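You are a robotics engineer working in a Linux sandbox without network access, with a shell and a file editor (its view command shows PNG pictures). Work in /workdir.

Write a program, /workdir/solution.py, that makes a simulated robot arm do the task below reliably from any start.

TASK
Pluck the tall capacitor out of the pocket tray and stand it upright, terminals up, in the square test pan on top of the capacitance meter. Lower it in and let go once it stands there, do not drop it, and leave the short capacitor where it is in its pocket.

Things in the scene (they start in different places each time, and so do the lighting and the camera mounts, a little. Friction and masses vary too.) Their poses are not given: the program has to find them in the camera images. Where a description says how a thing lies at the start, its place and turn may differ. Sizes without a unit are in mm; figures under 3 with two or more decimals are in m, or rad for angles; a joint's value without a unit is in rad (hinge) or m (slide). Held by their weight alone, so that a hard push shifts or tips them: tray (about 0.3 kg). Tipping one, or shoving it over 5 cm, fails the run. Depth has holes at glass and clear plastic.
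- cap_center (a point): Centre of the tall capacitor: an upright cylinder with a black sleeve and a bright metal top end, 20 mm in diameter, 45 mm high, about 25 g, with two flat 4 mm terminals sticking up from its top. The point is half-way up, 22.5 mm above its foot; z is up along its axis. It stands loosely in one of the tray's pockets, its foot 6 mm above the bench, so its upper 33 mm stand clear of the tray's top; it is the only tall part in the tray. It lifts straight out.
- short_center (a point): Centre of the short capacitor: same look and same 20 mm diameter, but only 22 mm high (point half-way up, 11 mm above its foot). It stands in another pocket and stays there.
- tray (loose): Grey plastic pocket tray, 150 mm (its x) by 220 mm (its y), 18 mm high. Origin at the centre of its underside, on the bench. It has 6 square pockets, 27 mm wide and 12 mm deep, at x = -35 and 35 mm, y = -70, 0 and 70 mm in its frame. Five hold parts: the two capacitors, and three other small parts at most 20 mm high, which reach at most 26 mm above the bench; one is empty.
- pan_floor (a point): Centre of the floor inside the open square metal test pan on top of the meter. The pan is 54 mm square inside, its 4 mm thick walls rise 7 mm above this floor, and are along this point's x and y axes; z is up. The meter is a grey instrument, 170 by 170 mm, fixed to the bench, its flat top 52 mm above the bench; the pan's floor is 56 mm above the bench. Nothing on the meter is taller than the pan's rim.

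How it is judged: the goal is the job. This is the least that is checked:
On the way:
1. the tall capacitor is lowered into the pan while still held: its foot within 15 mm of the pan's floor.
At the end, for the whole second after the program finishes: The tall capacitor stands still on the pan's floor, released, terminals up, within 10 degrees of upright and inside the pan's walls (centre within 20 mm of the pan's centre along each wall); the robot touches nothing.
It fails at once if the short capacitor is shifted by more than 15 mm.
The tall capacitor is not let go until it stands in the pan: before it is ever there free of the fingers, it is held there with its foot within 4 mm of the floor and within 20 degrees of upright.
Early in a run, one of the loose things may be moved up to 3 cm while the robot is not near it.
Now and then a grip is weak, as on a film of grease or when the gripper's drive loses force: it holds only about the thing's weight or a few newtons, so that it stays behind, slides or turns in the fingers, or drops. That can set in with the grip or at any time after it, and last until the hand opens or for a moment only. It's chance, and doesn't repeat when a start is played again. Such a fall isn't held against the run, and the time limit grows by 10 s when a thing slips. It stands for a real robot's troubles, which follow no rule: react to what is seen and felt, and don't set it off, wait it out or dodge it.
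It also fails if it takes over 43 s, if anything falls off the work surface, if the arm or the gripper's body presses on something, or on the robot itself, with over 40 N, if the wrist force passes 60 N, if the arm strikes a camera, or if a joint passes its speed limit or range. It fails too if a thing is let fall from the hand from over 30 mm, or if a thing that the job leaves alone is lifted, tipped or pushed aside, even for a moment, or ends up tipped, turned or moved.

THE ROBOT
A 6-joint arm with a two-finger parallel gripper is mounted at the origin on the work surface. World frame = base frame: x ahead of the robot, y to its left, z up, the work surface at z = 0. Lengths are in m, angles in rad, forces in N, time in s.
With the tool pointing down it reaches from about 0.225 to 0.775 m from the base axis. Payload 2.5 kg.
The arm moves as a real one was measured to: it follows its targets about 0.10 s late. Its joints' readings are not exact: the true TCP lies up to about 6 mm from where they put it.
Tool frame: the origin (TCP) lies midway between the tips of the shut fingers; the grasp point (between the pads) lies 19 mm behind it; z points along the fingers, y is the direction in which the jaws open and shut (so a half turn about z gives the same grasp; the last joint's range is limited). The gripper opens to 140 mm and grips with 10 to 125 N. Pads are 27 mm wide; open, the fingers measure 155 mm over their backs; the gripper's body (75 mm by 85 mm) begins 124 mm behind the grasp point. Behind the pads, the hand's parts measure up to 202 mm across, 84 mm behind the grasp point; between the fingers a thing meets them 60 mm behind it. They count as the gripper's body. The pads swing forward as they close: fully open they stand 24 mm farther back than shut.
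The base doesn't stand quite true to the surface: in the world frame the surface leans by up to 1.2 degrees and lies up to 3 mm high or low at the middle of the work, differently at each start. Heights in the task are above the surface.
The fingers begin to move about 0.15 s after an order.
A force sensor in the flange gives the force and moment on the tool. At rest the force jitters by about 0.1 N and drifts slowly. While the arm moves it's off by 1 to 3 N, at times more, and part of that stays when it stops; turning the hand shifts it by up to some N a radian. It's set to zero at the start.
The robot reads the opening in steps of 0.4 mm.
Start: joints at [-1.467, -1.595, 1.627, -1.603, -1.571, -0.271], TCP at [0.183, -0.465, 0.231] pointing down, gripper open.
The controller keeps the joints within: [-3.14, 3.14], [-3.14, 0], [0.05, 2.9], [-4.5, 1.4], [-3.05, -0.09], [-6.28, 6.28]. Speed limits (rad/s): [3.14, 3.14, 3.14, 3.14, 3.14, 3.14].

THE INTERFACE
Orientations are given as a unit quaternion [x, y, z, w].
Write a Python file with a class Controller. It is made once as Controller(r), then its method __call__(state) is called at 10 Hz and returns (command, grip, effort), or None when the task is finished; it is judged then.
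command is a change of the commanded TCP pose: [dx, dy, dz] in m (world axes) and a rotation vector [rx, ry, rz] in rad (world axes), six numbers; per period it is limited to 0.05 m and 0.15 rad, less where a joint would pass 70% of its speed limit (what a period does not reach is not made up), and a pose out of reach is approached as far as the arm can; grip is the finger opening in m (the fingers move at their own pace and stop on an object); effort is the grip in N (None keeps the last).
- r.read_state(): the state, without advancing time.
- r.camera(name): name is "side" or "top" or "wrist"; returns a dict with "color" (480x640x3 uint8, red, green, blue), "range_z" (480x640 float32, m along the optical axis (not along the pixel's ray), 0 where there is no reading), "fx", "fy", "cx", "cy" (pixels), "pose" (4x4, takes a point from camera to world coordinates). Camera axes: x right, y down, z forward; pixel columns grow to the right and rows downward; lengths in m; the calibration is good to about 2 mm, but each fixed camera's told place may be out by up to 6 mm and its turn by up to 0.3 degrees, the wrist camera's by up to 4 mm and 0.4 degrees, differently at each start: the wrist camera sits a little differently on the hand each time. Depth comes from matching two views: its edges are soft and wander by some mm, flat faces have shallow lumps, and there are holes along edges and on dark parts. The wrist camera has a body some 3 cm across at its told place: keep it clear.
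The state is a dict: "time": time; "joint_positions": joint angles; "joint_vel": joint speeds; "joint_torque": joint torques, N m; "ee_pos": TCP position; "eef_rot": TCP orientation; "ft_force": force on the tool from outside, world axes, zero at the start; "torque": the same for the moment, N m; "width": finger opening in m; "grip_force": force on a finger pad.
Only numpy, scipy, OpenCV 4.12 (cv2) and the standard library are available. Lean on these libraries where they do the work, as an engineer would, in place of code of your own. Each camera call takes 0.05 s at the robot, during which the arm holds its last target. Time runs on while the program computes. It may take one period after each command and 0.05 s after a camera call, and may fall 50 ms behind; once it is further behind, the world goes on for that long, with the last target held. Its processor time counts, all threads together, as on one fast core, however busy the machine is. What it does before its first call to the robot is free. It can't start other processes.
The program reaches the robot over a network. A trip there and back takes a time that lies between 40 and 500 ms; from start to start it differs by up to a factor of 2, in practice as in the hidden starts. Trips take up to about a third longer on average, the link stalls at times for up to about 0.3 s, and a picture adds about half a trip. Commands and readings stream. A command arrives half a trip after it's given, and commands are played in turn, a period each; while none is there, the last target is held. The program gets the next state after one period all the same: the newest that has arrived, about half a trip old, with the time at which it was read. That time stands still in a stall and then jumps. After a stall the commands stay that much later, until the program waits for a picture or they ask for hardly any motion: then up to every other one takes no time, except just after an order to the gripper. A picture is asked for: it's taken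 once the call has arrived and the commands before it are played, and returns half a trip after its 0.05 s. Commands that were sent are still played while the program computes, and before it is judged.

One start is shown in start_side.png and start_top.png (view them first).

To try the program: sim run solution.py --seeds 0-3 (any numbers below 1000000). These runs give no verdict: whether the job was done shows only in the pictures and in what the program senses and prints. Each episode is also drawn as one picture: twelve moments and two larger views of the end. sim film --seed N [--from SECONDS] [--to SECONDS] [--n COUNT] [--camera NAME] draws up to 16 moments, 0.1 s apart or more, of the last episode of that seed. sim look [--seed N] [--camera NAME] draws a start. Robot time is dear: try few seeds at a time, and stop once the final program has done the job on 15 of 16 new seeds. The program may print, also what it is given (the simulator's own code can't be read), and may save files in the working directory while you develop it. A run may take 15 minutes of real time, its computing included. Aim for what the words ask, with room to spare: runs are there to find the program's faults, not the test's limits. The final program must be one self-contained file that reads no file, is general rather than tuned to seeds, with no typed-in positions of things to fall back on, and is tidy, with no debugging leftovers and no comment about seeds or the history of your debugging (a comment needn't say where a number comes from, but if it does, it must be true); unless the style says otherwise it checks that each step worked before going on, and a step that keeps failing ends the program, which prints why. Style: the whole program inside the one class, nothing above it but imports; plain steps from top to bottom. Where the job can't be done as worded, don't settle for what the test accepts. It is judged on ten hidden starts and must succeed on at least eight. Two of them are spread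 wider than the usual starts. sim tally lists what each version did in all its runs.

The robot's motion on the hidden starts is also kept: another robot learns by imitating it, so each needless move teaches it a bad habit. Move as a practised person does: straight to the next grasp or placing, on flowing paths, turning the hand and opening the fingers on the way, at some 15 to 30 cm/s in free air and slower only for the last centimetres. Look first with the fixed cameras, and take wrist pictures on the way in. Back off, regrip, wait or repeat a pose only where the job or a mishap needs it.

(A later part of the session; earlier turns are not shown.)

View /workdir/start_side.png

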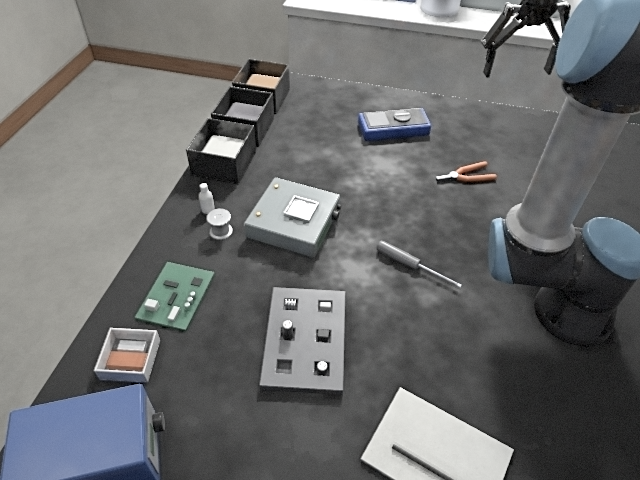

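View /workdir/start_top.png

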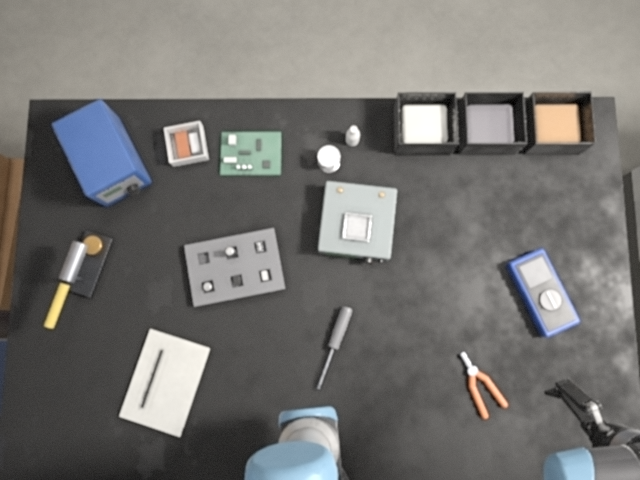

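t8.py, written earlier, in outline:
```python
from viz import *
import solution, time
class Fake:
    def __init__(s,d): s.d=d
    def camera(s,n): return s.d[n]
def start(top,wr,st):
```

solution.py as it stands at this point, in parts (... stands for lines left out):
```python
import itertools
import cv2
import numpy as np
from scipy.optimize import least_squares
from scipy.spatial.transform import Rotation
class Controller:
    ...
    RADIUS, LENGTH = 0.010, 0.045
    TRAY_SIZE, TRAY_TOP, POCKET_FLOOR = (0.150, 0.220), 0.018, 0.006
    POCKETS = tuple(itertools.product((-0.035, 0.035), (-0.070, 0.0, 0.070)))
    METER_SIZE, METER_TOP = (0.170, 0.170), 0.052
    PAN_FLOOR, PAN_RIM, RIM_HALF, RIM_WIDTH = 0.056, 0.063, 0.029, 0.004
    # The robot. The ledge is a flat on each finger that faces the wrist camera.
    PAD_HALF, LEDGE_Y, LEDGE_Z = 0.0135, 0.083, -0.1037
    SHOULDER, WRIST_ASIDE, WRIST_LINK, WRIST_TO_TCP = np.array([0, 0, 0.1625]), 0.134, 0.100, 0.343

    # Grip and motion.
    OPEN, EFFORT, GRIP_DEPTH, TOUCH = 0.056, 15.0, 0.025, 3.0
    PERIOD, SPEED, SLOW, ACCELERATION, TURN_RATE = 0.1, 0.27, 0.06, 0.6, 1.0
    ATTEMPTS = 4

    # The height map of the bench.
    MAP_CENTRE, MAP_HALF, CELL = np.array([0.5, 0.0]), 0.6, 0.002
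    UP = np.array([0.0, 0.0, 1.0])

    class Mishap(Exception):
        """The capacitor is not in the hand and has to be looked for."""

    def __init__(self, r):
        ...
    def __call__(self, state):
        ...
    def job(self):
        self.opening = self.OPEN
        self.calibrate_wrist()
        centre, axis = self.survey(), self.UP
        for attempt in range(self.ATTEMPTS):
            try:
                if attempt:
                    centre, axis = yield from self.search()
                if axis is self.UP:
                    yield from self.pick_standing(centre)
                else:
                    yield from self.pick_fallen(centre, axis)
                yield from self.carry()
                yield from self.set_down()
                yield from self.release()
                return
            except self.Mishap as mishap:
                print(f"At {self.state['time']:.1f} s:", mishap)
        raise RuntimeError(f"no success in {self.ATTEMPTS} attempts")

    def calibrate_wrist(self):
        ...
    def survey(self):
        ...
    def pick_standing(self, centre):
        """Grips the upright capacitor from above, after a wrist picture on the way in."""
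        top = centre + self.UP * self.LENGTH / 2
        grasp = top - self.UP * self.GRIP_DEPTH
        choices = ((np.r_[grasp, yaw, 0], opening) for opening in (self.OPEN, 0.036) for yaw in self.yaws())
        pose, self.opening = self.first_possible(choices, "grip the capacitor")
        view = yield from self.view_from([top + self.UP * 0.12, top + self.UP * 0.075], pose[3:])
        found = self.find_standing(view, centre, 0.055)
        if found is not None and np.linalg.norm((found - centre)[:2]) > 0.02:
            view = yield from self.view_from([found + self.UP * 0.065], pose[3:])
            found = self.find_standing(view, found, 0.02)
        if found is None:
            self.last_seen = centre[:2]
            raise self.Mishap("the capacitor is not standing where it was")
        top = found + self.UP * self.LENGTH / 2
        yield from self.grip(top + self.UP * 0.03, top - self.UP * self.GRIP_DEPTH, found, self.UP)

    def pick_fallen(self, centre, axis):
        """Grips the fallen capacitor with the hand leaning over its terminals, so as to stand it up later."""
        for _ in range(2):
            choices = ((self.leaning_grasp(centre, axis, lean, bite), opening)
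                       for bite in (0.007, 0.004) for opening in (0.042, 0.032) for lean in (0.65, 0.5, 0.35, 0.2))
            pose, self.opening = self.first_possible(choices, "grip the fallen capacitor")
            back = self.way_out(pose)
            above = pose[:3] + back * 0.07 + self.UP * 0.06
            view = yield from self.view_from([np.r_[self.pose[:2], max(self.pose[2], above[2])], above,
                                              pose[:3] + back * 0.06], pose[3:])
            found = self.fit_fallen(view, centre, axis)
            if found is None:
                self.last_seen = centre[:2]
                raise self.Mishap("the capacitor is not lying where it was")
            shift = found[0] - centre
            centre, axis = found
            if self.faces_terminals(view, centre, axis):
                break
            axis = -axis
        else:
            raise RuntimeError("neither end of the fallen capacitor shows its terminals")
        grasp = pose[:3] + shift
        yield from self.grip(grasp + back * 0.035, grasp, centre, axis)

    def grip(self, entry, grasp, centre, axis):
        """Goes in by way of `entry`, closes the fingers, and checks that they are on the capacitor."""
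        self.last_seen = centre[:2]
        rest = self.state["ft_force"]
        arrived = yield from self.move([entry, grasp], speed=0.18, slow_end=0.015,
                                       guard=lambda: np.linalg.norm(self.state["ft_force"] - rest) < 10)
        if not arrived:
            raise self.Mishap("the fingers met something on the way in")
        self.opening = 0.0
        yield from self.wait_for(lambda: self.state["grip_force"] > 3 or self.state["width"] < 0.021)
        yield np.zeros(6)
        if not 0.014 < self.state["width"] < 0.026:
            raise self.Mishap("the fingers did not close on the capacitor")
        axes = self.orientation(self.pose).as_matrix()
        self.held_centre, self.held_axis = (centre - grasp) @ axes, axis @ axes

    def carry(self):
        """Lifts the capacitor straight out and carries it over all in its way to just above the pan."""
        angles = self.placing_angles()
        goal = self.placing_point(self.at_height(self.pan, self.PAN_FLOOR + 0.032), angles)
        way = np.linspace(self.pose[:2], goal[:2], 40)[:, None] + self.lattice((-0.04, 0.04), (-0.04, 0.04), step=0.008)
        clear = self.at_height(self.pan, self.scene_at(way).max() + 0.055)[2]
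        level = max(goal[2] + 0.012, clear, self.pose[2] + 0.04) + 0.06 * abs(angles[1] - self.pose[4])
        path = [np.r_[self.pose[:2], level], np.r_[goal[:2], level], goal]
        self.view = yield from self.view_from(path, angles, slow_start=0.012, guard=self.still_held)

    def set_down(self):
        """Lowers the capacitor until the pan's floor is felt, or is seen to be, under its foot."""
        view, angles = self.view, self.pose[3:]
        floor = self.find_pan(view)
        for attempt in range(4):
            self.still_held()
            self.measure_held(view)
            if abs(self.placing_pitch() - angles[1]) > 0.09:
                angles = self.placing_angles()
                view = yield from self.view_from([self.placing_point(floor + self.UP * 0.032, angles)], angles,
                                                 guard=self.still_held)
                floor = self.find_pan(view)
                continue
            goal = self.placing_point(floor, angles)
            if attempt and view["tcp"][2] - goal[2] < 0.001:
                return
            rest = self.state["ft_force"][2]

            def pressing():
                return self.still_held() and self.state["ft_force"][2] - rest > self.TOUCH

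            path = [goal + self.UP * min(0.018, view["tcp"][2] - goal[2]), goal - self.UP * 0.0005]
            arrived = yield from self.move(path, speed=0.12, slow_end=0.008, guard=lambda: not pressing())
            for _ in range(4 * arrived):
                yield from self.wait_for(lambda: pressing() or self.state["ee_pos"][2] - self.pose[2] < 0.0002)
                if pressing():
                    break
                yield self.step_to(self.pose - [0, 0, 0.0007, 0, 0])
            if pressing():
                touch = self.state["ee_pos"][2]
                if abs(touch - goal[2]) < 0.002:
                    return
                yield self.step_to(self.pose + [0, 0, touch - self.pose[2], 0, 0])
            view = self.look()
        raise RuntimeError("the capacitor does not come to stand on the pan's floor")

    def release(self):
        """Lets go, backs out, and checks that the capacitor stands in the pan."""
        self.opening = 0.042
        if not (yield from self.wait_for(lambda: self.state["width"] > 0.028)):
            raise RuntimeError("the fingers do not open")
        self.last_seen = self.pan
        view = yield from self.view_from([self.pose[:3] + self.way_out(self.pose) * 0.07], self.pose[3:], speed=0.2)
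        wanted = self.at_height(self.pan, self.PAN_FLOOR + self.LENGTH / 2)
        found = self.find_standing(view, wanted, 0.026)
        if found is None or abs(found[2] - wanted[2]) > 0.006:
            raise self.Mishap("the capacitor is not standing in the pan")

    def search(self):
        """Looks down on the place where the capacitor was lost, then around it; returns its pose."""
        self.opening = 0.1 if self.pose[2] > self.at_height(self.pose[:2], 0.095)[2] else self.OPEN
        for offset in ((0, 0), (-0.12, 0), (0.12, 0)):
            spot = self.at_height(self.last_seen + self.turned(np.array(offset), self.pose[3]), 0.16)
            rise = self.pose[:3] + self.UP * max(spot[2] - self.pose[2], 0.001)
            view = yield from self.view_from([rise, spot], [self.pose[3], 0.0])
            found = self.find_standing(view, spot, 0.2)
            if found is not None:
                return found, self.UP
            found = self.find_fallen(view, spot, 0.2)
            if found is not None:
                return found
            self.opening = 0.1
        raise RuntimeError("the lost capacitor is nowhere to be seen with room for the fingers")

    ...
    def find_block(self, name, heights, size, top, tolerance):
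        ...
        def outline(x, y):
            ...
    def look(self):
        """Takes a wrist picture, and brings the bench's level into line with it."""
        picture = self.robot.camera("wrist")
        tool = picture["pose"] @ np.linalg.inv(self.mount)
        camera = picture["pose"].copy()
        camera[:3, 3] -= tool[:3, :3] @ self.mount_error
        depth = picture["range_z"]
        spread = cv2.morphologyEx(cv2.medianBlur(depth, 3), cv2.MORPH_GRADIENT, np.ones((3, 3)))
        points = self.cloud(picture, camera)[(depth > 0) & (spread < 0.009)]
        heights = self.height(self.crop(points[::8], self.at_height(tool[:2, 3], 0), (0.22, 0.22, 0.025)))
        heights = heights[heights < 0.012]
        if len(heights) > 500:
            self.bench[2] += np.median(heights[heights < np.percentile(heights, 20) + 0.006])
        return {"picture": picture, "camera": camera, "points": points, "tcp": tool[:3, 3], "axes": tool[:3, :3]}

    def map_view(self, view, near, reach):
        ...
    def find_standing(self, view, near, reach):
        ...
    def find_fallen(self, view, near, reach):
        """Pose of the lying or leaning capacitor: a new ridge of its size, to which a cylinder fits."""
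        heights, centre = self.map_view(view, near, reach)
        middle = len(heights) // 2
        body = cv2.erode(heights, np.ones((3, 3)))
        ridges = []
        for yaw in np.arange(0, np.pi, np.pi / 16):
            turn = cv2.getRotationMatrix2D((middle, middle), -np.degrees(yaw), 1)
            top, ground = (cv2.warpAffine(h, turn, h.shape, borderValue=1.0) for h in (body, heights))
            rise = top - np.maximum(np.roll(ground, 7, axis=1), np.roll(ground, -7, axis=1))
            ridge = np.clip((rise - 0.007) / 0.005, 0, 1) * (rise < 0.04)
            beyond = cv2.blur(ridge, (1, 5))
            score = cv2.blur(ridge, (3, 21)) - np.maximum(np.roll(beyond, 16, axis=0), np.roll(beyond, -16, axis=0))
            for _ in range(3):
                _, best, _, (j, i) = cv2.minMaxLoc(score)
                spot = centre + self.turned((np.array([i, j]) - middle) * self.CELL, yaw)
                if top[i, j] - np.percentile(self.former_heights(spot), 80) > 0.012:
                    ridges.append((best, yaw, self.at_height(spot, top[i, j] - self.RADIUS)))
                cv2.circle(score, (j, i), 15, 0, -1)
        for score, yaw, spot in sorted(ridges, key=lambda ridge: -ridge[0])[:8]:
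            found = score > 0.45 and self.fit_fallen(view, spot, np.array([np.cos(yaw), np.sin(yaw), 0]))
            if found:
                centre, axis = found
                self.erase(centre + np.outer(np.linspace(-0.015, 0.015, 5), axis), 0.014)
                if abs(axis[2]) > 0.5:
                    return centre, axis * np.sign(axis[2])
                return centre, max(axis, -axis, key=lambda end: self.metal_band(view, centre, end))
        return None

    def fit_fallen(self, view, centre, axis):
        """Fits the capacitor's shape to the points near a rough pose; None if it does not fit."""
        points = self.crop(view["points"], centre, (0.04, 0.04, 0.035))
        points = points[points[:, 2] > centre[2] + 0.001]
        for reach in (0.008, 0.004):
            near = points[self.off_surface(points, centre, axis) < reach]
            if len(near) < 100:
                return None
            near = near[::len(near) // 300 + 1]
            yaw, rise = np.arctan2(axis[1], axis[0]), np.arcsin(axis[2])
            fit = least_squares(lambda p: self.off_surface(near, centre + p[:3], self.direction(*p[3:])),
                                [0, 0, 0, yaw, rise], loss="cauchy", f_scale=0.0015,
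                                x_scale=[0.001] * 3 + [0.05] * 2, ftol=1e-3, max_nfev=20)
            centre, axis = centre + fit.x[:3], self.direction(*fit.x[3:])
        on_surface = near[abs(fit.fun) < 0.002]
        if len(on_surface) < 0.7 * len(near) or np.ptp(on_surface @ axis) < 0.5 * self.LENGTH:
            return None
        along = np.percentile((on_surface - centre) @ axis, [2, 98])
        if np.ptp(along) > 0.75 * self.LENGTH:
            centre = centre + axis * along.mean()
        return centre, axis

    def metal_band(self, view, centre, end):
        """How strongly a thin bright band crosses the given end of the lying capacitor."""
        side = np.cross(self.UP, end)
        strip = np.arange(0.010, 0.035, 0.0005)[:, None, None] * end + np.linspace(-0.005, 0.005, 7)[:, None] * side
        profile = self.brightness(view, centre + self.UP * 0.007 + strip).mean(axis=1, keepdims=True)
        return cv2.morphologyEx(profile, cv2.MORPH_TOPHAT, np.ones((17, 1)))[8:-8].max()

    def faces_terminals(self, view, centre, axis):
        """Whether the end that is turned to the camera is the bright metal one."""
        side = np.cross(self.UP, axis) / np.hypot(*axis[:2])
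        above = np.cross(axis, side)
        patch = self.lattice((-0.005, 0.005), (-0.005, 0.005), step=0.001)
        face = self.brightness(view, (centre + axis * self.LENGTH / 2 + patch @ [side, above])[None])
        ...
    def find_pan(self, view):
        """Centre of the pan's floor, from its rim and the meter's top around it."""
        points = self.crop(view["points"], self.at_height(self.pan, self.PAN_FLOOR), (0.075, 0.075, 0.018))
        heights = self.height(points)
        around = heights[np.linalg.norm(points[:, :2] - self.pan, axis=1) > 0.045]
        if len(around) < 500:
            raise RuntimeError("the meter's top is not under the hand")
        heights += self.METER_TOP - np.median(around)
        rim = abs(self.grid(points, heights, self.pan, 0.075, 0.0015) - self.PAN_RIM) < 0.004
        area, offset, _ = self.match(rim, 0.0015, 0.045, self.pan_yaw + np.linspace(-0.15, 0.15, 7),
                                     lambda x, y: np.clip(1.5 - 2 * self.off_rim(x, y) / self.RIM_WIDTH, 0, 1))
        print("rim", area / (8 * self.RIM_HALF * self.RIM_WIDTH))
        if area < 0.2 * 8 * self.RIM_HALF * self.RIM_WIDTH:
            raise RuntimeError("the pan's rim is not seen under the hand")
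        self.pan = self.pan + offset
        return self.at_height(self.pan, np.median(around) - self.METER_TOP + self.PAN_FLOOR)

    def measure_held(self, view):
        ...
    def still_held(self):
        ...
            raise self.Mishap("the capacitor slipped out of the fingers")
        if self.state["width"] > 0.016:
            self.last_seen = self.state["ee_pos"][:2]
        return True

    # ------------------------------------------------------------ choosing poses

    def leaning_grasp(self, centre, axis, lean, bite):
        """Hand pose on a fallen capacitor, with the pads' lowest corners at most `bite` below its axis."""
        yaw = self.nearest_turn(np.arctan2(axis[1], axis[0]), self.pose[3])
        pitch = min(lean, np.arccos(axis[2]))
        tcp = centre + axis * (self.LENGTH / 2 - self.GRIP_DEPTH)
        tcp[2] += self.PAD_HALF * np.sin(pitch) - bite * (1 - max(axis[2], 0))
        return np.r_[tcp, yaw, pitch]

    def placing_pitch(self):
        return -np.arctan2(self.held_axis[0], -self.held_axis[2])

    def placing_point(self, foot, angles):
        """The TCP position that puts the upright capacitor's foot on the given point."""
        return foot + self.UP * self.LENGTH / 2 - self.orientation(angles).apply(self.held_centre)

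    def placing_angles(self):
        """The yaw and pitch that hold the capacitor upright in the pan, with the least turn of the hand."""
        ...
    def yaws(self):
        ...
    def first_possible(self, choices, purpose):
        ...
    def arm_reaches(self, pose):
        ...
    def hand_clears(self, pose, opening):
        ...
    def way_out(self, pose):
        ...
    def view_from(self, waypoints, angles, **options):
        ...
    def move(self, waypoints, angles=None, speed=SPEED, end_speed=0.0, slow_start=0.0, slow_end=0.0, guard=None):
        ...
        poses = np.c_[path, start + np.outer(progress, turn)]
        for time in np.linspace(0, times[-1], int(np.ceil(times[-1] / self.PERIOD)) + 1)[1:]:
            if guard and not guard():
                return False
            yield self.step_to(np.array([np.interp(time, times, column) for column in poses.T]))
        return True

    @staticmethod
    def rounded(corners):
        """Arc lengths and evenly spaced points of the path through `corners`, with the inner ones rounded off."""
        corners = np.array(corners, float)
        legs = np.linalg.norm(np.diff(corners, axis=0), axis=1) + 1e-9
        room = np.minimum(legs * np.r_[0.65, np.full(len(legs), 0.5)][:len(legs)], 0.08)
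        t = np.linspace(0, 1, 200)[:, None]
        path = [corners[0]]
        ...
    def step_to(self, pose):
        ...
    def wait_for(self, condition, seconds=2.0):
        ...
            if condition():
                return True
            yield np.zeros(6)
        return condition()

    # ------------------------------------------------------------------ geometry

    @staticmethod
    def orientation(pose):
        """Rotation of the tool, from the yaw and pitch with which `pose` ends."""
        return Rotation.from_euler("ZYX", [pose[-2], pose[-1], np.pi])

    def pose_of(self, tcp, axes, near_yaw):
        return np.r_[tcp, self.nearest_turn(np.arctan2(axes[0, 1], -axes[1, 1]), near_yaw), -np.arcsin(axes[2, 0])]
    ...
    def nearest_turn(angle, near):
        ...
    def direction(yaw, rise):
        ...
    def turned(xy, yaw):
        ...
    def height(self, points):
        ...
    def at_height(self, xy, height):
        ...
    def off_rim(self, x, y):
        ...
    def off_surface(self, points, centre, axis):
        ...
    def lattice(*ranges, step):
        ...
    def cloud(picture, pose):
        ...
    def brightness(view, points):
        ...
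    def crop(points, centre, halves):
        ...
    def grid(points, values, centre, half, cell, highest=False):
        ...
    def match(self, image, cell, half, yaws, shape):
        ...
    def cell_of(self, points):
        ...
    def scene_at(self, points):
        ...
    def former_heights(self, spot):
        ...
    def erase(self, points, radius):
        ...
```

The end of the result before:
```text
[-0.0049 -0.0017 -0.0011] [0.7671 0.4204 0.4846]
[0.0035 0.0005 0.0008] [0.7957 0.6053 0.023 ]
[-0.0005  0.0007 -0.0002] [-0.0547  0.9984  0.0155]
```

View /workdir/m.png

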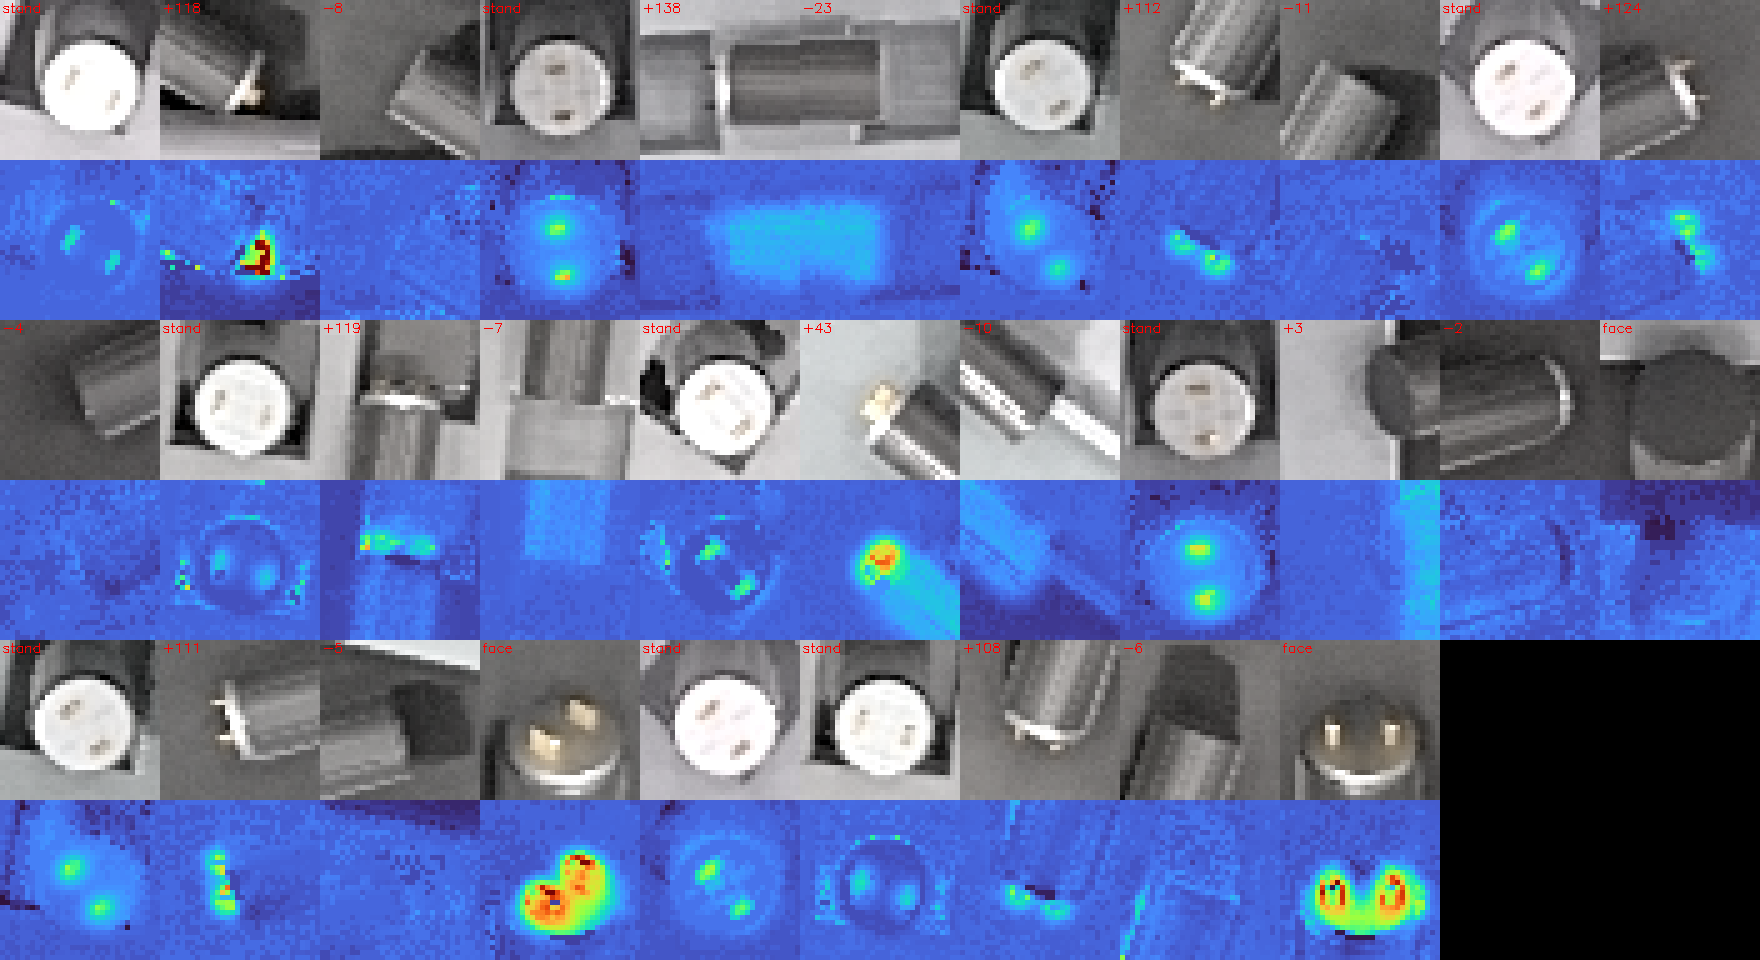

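```bash
cd /workdir; python3 - <<'E'
import re
s=open('solution.py').read()
def rep(a,b):
    global s
    assert s.count(a)==1,a
    s=s.replace(a,b)
def repdef(name,new):
    global s
    m=re.search(r'    def %s\(.*?\n(?=\n    (def |@|# ---))'%name,s,re.S)
    s=s[:m.start()]+new.lstrip('\n')+s[m.end():]
rep("np.array([0.5, 0.0]), 0.6, 0.002","np.array([0.5, 0.0]), 0.68, 0.002")
rep("""        pose, self.opening = self.first_possible(choices, "grip the capacitor")
""","""        pose, self.opening = self.first_possible(choices, "grip the capacitor")
        self.last_seen, self.grasp_opening = centre[:2], self.opening
""")
rep("""            self.last_seen = centre[:2]
            raise self.Mishap("the capacitor is not standing where""","""            raise self.Mishap("the capacitor is not standing where""")
repdef('pick_fallen','''
    def pick_fallen(self, centre, axis):
        """Grips the fallen capacitor with the hand leaning over its terminals, so as to stand it up later."""
        for _ in range(2):
            pose, self.opening = self.first_possible(self.leaning_grasps(centre, axis), "grip the fallen capacitor")
            self.last_seen, self.grasp_opening = centre[:2], self.opening
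            back = self.way_out(pose)
            path = [pose[:3] + back * 0.06 + self.UP * 0.07, pose[:3] + back * 0.06]
            view = yield from self.view_from(path, pose[3:])
            found = self.fit_fallen(view, centre, axis)
            if found is None:
                raise self.Mishap("the capacitor is not lying where it was")
            if self.shows_terminals(view, *found):
                grasp = pose[:3] + found[0] - centre
                yield from self.grip(grasp + back * 0.035, grasp, *found)
                return
            centre, axis = found[0], -found[1]
            yield from self.move([self.at_height(self.pose[:2], self.SEARCH_HEIGHT + 0.03)], [self.pose[3], 0.0])
        raise RuntimeError("neither end of the fallen capacitor shows its terminals")
''')
rep("""        self.last_seen = centre[:2]
        rest = self.state["ft_force"]
""","""        rest = self.state["ft_force"]
""")
rep("    ATTEMPTS = 4\n","    SEARCH_HEIGHT, ATTEMPTS = 0.16, 4\n")
rep("""        goal = self.placing_point(self.at_height(self.pan, self.PAN_FLOOR + 0.032), angles)
""","""        goal = self.pan_view_point(angles)
""")
rep("        self.view = yield from self.view_from(path, angles, slow_start=0.012, guard=self.still_held)","        return (yield from self.view_from(path, angles, slow_start=0.012, guard=self.still_held))")
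rep('to just above the pan."""','to a view of the pan."""')
rep("""                yield from self.carry()
                yield from self.set_down()
""","""                view = yield from self.carry()
                yield from self.set_down(view)
""")
repdef('set_down','''
    def set_down(self, view):
        """Lowers the capacitor until the pan's floor is felt, or is seen to be, under its foot."""
        floor = self.find_pan(view)
        for _ in range(self.ATTEMPTS):
            self.still_held()
            self.measure_held(view)
            if abs(self.placing_pitch() - self.pose[4]) > 0.09:
                angles = self.placing_angles()
                path = [self.pose[:3] + self.UP * 0.04, self.pan_view_point(angles)]
                view = yield from self.view_from(path, angles, guard=self.still_held)
                floor = self.find_pan(view)
                continue
            goal = self.placing_point(floor, self.pose[3:])
            gap = view["tcp"][2] - goal[2]
            if gap < 0.001 or (yield from self.touch_down(goal, gap)):
                return
            view = self.look()
        raise RuntimeError("the capacitor does not come to stand on the pan's floor")

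    def touch_down(self, goal, gap):
        """Goes down to `goal`, and a little on if need be; True if the floor is felt there."""
        rest = self.state["ft_force"][2]

        def blocked():
            return self.still_held() and self.state["ft_force"][2] - rest > 2 * self.TOUCH

        def standing():
            return self.state["ft_force"][2] - rest > self.TOUCH and abs(self.state["ee_pos"][2] - goal[2]) < 0.002

        def settled():
            return blocked() or standing() or self.state["ee_pos"][2] - self.pose[2] < 0.0002

        path = [goal + self.UP * min(0.02, gap), goal - self.UP * 0.0005]
        yield from self.move(path, speed=0.15, slow_end=0.008, guard=lambda: not blocked())
        for _ in range(3):
            yield from self.wait_for(settled)
            if standing():
                return True
            if blocked():
                yield self.step_to(np.r_[self.pose[:2], self.state["ee_pos"][2], self.pose[3:]])
                yield from self.wait_for(lambda: not blocked(), 0.5)
                break
            yield self.step_to(self.pose - [0, 0, 0.0007, 0, 0])
        return False
''')
rep("""            raise self.Mishap("the capacitor is not standing in the pan")
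""","""            raise self.Mishap("the capacitor is not standing in the pan")
        if not self.shows_terminals(view, found, self.UP):
            raise RuntimeError("the capacitor stands in the pan, but its terminals are not seen on top")
""")
rep("        self.opening = 0.1 if self.pose[2] > self.at_height(self.pose[:2], 0.095)[2] else self.OPEN","        self.opening = 0.1 if self.height(self.pose[:3]) > 0.095 else self.grasp_opening")
rep("self.pose[3]), 0.16)","self.pose[3]), self.SEARCH_HEIGHT)")
rep("""[(depth > 0) & (spread < 0.009)]
""","""[(depth > 0) & (spread < 0.009)]
        self.state = self.robot.read_state()
""")
rep("if abs(axis[2]) > 0.5:","if abs(axis[2]) > 0.7:")
rep("""        points = points[points[:, 2] > centre[2] + 0.001]
        for reach in (0.008, 0.004):
            near = points[self.off_surface(points, centre, axis) < reach]
""","""        for reach in (0.009, 0.006, 0.004):
            upper = (points - centre) @ self.across(axis)[1] > 0.001
            near = points[upper & (self.off_surface(points, centre, axis) < reach)]
""")
repdef('metal_band','''
    def metal_band(self, view, centre, end):
        """How strongly a thin bright band crosses the given end of the lying capacitor."""
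        side, above = self.across(end)
        strip = np.arange(0.008, 0.037, 0.0005)[:, None, None] * end + np.linspace(-0.005, 0.005, 7)[:, None] * side
        profile = self.brightness(view, centre + above * 0.008 + strip).mean(axis=1, keepdims=True)
        return cv2.morphologyEx(profile, cv2.MORPH_TOPHAT, np.ones((17, 1)))[8:-8].max()
''')
repdef('faces_terminals','''
    def shows_terminals(self, view, centre, axis):
        """Whether the end that faces the camera has bright metal on it; the foot is plain black."""
        patch = self.lattice((-0.005, 0.005), (-0.005, 0.005), step=0.001) @ self.across(axis)
        return np.percentile(self.brightness(view, (centre + axis * self.LENGTH / 2 + patch)[None]), 93) > 115
''')
rep("""        print("rim", area / (8 * self.RIM_HALF * self.RIM_WIDTH))
""","")
s=re.sub(r'        print\("held".*\n','',s)
repdef('leaning_grasp','''
    def leaning_grasps(self, centre, axis):
        """Hand poses and openings for a fallen capacitor, best first; the pads reach `bite` below its axis."""
        yaw = self.nearest_turn(np.arctan2(axis[1], axis[0]), self.pose[3])
        tilt = np.arccos(axis[2])
        for bite, opening, lean in itertools.product((0.007, 0.004), (0.042, 0.032), (0.65, 0.5, 0.35, 0.22)):
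            pitch = min(lean + max(tilt - np.pi / 2, 0), tilt, 0.95)
            tcp = centre + axis * (self.LENGTH / 2 - self.GRIP_DEPTH)
            tcp[2] += (self.PAD_HALF * np.sin(pitch) - bite) * (abs(axis[2]) < 0.3)
            if tilt - pitch < 1.4:
                yield np.r_[tcp, yaw, pitch], opening
''')
repdef('placing_angles','''
    def pan_view_point(self, angles):
        """The TCP position for the picture of the pan; a leaning hand stops short, or it would hide the pan."""
        above = self.placing_point(self.at_height(self.pan, self.PAN_FLOOR + 0.032), angles)
        return above + self.direction(angles[0], 0) * 0.11 * np.sin(angles[1])

    def placing_angles(self):
        """The yaw and pitch that hold the capacitor upright in the pan, with the least turn of the hand."""
        rim = self.at_height(self.pan, self.PAN_RIM + 0.002)
        for yaw in self.yaws():
            angles = np.array([yaw, self.placing_pitch()])
            poses = np.r_[self.pan_view_point(angles), angles], np.r_[self.placing_point(rim, angles), angles]
            if all(self.arm_reaches(pose) and self.hand_clears(pose, 0.03) for pose in poses):
                return angles
        raise RuntimeError("there is no room to stand the capacitor in the pan")
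''')
rep("""    def placing_pitch(self):
""","""    def placing_pitch(self):
        \"\"\"The hand's pitch at which the held capacitor is upright.\"\"\"
""")
rep("""    @staticmethod
    def turned(""","""    def across(self, axis):
        \"\"\"Two unit vectors square to `axis`: the level one and the upper one.\"\"\"
        side = self.direction(np.arctan2(axis[1], axis[0]) + np.pi / 2, 0)
        return np.array([side, np.cross(axis, side)])

    @staticmethod
    def turned(""")
open('solution.py','w').write(s)
E
cat > t11.py <<'E'
from t8 import *
for f in sorted(glob.glob('data/d_*')+glob.glob('data/r_*')):
    log,pics=pickle.load(open(f,'rb')); i=0 if 'd_' in f else 1
    c,d,cen=start(pics[i][1],pics[1-i][1],log[0][0]); Fake.read_state=lambda s:log[0][0]
    d['wrist']=pics[2][1]; v=c.look(); x=c.find_standing(v,cen,.055); print(f,c.shows_terminals(v,x,c.UP))
    d['wrist']=pics[-1 if i==0 else 3][1]; v=c.look(); r=c.find_fallen(v,v['tcp'],.2)
    if not r: continue
    ce,a=r; print('  ',ce,a,c.height(ce),c.metal_band(v,ce,a),c.metal_band(v,ce,-a))
    try:
        pose,op=c.first_possible(c.leaning_grasps(ce,a),'x'); print('   grasp',pose,op,c.height(pose[:3]))
        ax=c.orientation(pose).as_matrix(); c.pose=pose; c.held_centre,c.held_axis=(ce-pose[:3])@ax,a@ax; print('   place',c.placing_angles())
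    except RuntimeError as e: print('  ',e)
    if i:
        d['wrist']=pics[4][1]; v=c.look(); ce2,a=c.fit_fallen(v,ce,a); a=a*np.sign(a@(v['camera'][:3,3]-ce2)); print('   refit',ce2-ce,a,c.shows_terminals(v,ce2,a))
E
python3 t11.py | grep -v survey
```

```text
data/d_434_261.pkl True
   [0.4111 0.0318 0.0014] [-0.9898  0.1342 -0.048 ] 0.01049583878307498 117.57143 8.428558
   there is no room to x
data/d_494_-246.pkl True
   [0.5655 0.3184 0.0268] [ 0.9379  0.3466 -0.0155] 0.02764930631005319 130.14285 22.428574
   grasp [0.5632 0.3176 0.0265 0.3539 0.5155] 0.042 0.027308005086228472
   place [ 1.6106 -1.0708]
data/d_503_237.pkl True
   [ 0.6504 -0.1788  0.0026] [0.1834 0.983  0.0012] 0.009020112566859226 111.42857 10.428574
   grasp [ 0.6499 -0.1812  0.0038  1.3864  0.65  ] 0.042 0.01023073465060026
   place [ 2.4859 -0.9196]
data/d_509_-237.pkl True
   [0.5067 0.0839 0.0106] [-0.6769 -0.7358 -0.0178] 0.010041538283898123 122.0 3.7142868
   grasp [ 0.5084  0.0858  0.012  -2.3145  0.6678] 0.042 0.011476537702851553
   place [-1.5292 -0.9208]
data/d_536_321.pkl True
   [ 0.6326 -0.2564  0.017 ] [ 0.2484 -0.968  -0.0367] 0.02719704011070467 120.571434 7.285721
   grasp [ 0.632  -0.2539  0.0186 -1.3196  0.6867] 0.042 0.02880209337079975
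   place [-0.6913 -0.9208]
data/d_608_-195.pkl True
   [ 0.6283 -0.1716  0.0659] [ 0.9616 -0.2744 -0.0012] 0.0721342088711239 45.42856 9.714294
   grasp [ 0.6259 -0.1709  0.0654 -0.278   0.5012] 0.042 0.07162255850308016
   place [-1.2205 -1.0708]
data/r_495_-239.pkl True
   [0.4953 0.2668 0.0199] [-0.7433 -0.4123 -0.5268] 0.019911171779171045 94.85715 6.5714264
   grasp [ 0.4972  0.2678  0.0212 -2.6352  0.7749] 0.042 0.021255380175331788
   there is no room to stand the capacitor in the pan
   refit [-0.002  -0.0002  0.0009] [0.771  0.4078 0.4891] False
data/r_503_237.pkl True
   [ 0.5317 -0.0227  0.0066] [0.7649 0.644  0.0161] 0.01151183027804524 108.42856 6.7142944
   grasp [ 0.5298 -0.0243  0.0077  0.6998  0.65  ] 0.042 0.01268693246408362
   place [-0.0856 -0.9047]
   refit [0.0028 0.0001 0.0007] [0.7859 0.618  0.0211] True
data/r_510_-231.pkl True
data/r_535_320.pkl True
   [ 0.5994 -0.0599  0.0033] [-0.0668  0.9972  0.0325] 0.009707858275202316 106.42856 6.5714264
   grasp [ 0.5995 -0.0624  0.0044  1.6377  0.65  ] 0.042 0.010843116234868461
   place [ 1.1665 -0.8883]
   refit [-0.0006  0.0007 -0.0002] [-0.0659  0.9977  0.0137] True
```

```bash
cd /workdir; cat > t12.py <<'E'
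from t8 import *
for f in sorted(glob.glob('data/r_*')):
    log,pics=pickle.load(open(f,'rb'))
    c,d,cen=start(pics[1][1],pics[0][1],log[0][0]); c.held_centre=np.array([.002,0,-.001])
    for pitch in(-.92,-1.07,-1.22,-1.35):
        o=''
        for yaw in np.arange(-20,20)*np.pi/20:
            a=np.array([yaw,pitch]); p1=np.r_[c.pan_view_point(a),a]; p2=np.r_[c.placing_point(c.at_height(c.pan,.065),a),a]
            o+='a' if not c.arm_reaches(p2) else 'h' if not c.hand_clears(p2,.03) else 'A' if not c.arm_reaches(p1) else 'H' if not c.hand_clears(p1,.03) else '.'
        print(pitch,o)
E
python3 t12.py
```

```text
survey [0.5347 0.3047 0.0316] [ 0.495 -0.245] [-0.0001  0.0008 -0.0026] 0.3120136680000001
-0.92 AAaaaaaaaA....AAaaaahhaaaaaaaa..AAAAAAAA
-1.07 aAaaaaaaaAA...aaaaaaahaaaaaaaa.AAAaaaaaa
-1.22 aaaaaaaaaaaaaaaaaaaaaaaaaaaaaaAAAaaaaaaa
-1.35 aaaaaaaaaaaaaaaaaaaaaaaaaaaaaaAAaaaaaaaa
survey [ 0.5832 -0.2334  0.0268] [0.503 0.237] [-0.0004 -0.0014 -0.0002] 0.33795073
-0.92 AAaaAAAaaaaaaaaA....AaaaaaAAaaaaaaaa.AAA
-1.07 aaaaaaaaaaaaaaaA....aaaaaaaaaaaaaaaaAAAA
-1.22 aaaaaaaaaaaaaaaaaaaaaaaaaaaaaaaaaaaaAAaa
-1.35 aaaaaaaaaaaaaaaaaaaaaaaaaaaaaaaaaaaAAAaa
survey [0.5473 0.2158 0.0256] [ 0.509 -0.237] [ 0.0015 -0.0005  0.0021] 0.3484598320000001
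-0.92 AAaaaaaaaA....AAaaaaAhaaaaaaaa..AAAAaaaA
-1.07 aAaaaaaaaAA...aaaaaaahaaaaaaaa.AAAaaaaaa
-1.22 aaaaaaaaaaaaaaaaaaaaaaaaaaaaaaAAAaaaaaaa
-1.35 aaaaaaaaaaaaaaaaaaaaaaaaaaaaaaAAaaaaaaaa
survey [ 0.6186 -0.2309  0.0279] [0.535 0.32 ] [0.0029 0.0006 0.0018] 0.34777891299999997
-0.92 aaaaaaaaaaaaaaaA......AAAA..AaaaaaaaaAAa
-1.07 aaaaaaaaaaaaaaaAA....AAAAAAAAaaaaaaaaAaa
-1.22 aaaaaaaaaaaaaaaaaaaaaaaaaaaaaaaaaaaaaaaa
-1.35 aaaaaaaaaaaaaaaaaaaaaaaaaaaaaaaaaaaaAaaa
```

```bash
cd /workdir; cat > ed.py <<'E'
import re
s=open('solution.py').read()
def rep(a,b):
    global s
    assert s.count(a)==1,a
    s=s.replace(a,b)
def repdef(name,new):
    global s
    m=re.search(r'    def %s\(.*?\n(?=\n    (def |@|# ---))'%name,s,re.S)
    s=s[:m.start()]+new.lstrip('\n')+s[m.end()+(new==''):]
def save(): open('solution.py','w').write(s)
E
python3 - <<'E'
from ed import *
repdef('carry','''
    def carry(self):
        """Lifts the capacitor straight out, carries it to just above the pan, and returns a view from there."""
        yaw, pitch = self.placing_angles()
        angles = np.array([yaw, max(pitch, -0.25)])  # a hand that leans farther hides the pan
        goal = self.hover_point(angles) + self.UP * 0.03 * (angles[1] - pitch)
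        way = np.linspace(self.pose[:2], goal[:2], 40)[:, None] + self.lattice((-0.04, 0.04), (-0.04, 0.04), step=0.008)
        clear = self.at_height(self.pan, self.scene_at(way).max() + 0.055)[2]
        level = max(goal[2] + 0.012, clear, self.pose[2] + 0.04)
        path = [np.r_[self.pose[:2], level], np.r_[goal[:2], level], goal]
        return (yield from self.view_from(path, angles, slow_start=0.012, guard=self.still_held))
''')
repdef('set_down','''
    def set_down(self, view):
        """Lowers the capacitor upright until the pan's floor is felt, or is seen to be, under its foot."""
        self.still_held()
        self.find_pan(view)
        for _ in range(self.ATTEMPTS):
            if not self.held_upright():
                angles = self.placing_angles()
                hover = self.hover_point(angles)
                view = yield from self.view_from([hover + self.UP * 0.02, hover], angles, guard=self.still_held)
            self.still_held()
            self.measure_held(view)
            if self.held_upright():
                goal = self.placing_point(self.find_floor(view), self.pose[3:])
                gap = view["tcp"][2] - goal[2]
                if gap < 0.001 or (yield from self.touch_down(goal, gap)):
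                    return
                view = self.look()
        raise RuntimeError("the capacitor does not come to stand on the pan's floor")
''')
repdef('find_pan','''
    def find_floor(self, view):
        """Centre of the pan's floor, its level taken from the meter's top around the pan."""
        points = self.crop(view["points"], self.at_height(self.pan, self.METER_TOP), (0.08, 0.08, 0.012))
        around = self.height(points[np.linalg.norm(points[:, :2] - self.pan, axis=1) > 0.045])
        if len(around) < 300:
            raise RuntimeError("the meter's top is not under the hand")
        return self.at_height(self.pan, np.median(around) - self.METER_TOP + self.PAN_FLOOR)

    def find_pan(self, view):
        """Corrects the pan's place by matching a square to its rim."""
        floor = self.find_floor(view)
        points = self.crop(view["points"], floor, (0.075, 0.075, 0.015))
        rise = self.grid(points, self.height(points) - self.height(floor), self.pan, 0.075, 0.0015)
        rim = abs(rise - (self.PAN_RIM - self.PAN_FLOOR)) < 0.004
        area, offset, _ = self.match(rim, 0.0015, 0.045, self.pan_yaw + np.linspace(-0.15, 0.15, 7),
                                     lambda x, y: np.clip(1.5 - 2 * self.off_rim(x, y) / self.RIM_WIDTH, 0, 1))
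        if area < 0.2 * 8 * self.RIM_HALF * self.RIM_WIDTH:
            raise RuntimeError("the pan's rim is not seen under the hand")
        self.pan = self.pan + offset
''')
repdef('pan_view_point','''
    def hover_point(self, angles):
        return self.placing_point(self.at_height(self.pan, self.PAN_FLOOR + 0.032), angles)
''')
repdef('placing_angles','''
    def placing_angles(self):
        """The yaw and pitch that hold the capacitor upright in the pan, with the least turn of the hand."""
        rim, pitch = self.at_height(self.pan, self.PAN_RIM + 0.002), self.placing_pitch()
        choices = ((np.r_[self.placing_point(rim, (yaw, pitch)), yaw, pitch], 0.03) for yaw in self.yaws())
        return self.first_possible(choices, "stand the capacitor in the pan")[0][3:]
''')
rep("""    def placing_point(""","""    def held_upright(self):
        return abs(self.placing_pitch() - self.pose[4]) < 0.09

    def placing_point(""")
save()
E
cat >> drop_tail.py <<'E'
    def measure_held(s,v):
        a=s.held_centre,s.held_axis; super().measure_held(v); print('held',a[0].round(4),s.held_centre.round(4),a[1].round(2),s.held_axis.round(2))
    def find_pan(s,v):
        a=s.pan; super().find_pan(v); print('pan',(s.pan-a).round(4))
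    def touch_down(s,g,gap):
        ok=yield from super().touch_down(g,gap); print('touch',ok,round(gap,4),round(s.state['ee_pos'][2]-g[2],4)); return ok
    def shows_terminals(s,v,c,a):
        ok=super().shows_terminals(v,c,a); print('terminals',ok,(c[:2]-s.pan).round(4),round(s.height(c),4)); return ok
E
cat solution.py log_tail.py drop_tail.py > dev.py; sim run dev.py --seeds 7-10
```

```text
seed 7: ran (18.29 s, 0.16 s of it while the program computed)
  peaks (forces smoothed over 0.04 s; joint_speed as a share of its limit): {'wrist_N': 7.3, 'joint_speed': 0.33}
  printed:
    grip 3.175 [ 0.5816 -0.2289  0.0218] [0. 0. 1.] 0.0299 [ 0.583 -0.233  0.124 -1.196  0.   ] 0.056
    At 6.5 s: the capacitor slipped out of the fingers
    terminals True [ 0.0642 -0.2246] 0.01
    grip 9.2333 [0.5672 0.0124 0.0093] [ 0.17 -0.98 -0.01] 0.01 [ 0.567 -0.003  0.066 -1.359  0.691] 0.042
    pan [0.0015 0.006 ]
    held [ 0.003   0.     -0.0003] [0.0011 0.     0.0009] [ 0.78  0.04 -0.63] [ 0.77  0.   -0.63]
    touch True 0.0278 0.0004
    release 15.6583 [ 0.504  0.244  0.077 -0.888 -0.889] [-2.9  1.7  6. ]
    terminals True [-0.0029  0.002 ] 0.0831
    Done: the capacitor stands in the pan.
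    saved r_504_243
seed 8: ran (19.52 s, 0.16 s of it while the program computed)
  peaks (forces smoothed over 0.04 s; joint_speed as a share of its limit): {'wrist_N': 5.04, 'joint_speed': 0.29}
  printed:
    grip 4.4833 [0.4672 0.2911 0.0236] [0. 0. 1.] 0.028 [ 0.47   0.287  0.129 -1.196  0.   ] 0.056
    At 8.1 s: the capacitor slipped out of the fingers
    terminals True [-0.1153  0.3102] 0.0097
    grip 11.275 [0.5027 0.0462 0.0068] [-0.53 -0.85  0.01] 0.0097 [ 0.492  0.034  0.064 -2.209  0.65 ] 0.042
    pan [-0.003   0.0045]
    held [ 0.0027 -0.     -0.0006] [0.0001 0.     0.0004] [ 0.79 -0.08 -0.61] [ 0.81  0.   -0.59]
    touch True 0.0327 0.0003
    release 16.9583 [ 0.615 -0.259  0.072 -1.738 -0.91 ] [-2.3  7.   7.3]
    terminals True [-0.0004  0.0026] 0.0792
    Done: the capacitor stands in the pan.
    saved r_615_-260
seed 9: ran (18.54 s, 0.14 s of it while the program computed)
  peaks (forces smoothed over 0.04 s; joint_speed as a share of its limit): {'wrist_N': 2.89, 'joint_speed': 0.66}
  printed:
    grip 2.9833 [ 0.5606 -0.2117  0.0242] [0. 0. 1.] 0.0284 [ 0.566 -0.209  0.121 -1.196  0.   ] 0.056
    At 6.4 s: the capacitor slipped out of the fingers
    terminals True [-0.016 -0.194] 0.008
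    grip 10.7917 [0.493  0.034  0.0037] [-0.82  0.57  0.  ] 0.008 [ 0.483  0.041  0.063 -3.703  0.65 ] 0.042
    pan [-0.012  0.003]
    held [ 0.0027  0.     -0.0006] [-0.0008  0.      0.001 ] [ 0.79  0.05 -0.61] [ 0.78  0.   -0.62]
    touch True 0.0305 -0.0003
    release 16.025 [ 0.497  0.231  0.076 -3.703 -0.917] [-5.  -1.8  4.9]
    terminals True [ 0.0031 -0.0017] 0.0791
    Done: the capacitor stands in the pan.
    saved r_497_231
seed 10: ran (18.16 s, 0.12 s of it while the program computed)
  peaks (forces smoothed over 0.04 s; joint_speed as a share of its limit): {'wrist_N': 2.88, 'joint_speed': 0.41}
  printed:
    grip 3.9667 [0.4812 0.2113 0.0284] [0. 0. 1.] 0.0283 [ 0.482  0.206  0.128 -1.196  0.   ] 0.056
    At 7.5 s: the capacitor slipped out of the fingers
    terminals False [-0.095   0.1638] 0.0101
    terminals False [-0.0968  0.1672] 0.0111
    Stopped: neither end of the fallen capacitor shows its terminals
    saved r_610_-140
seed 7 drawn, picture: /workdir/pics/film_20_7.png
seed 8 drawn, picture: /workdir/pics/film_20_8.png
seed 9 drawn, picture: /workdir/pics/film_20_9.png
seed 10 drawn, picture: /workdir/pics/film_20_10.png
4 run
```

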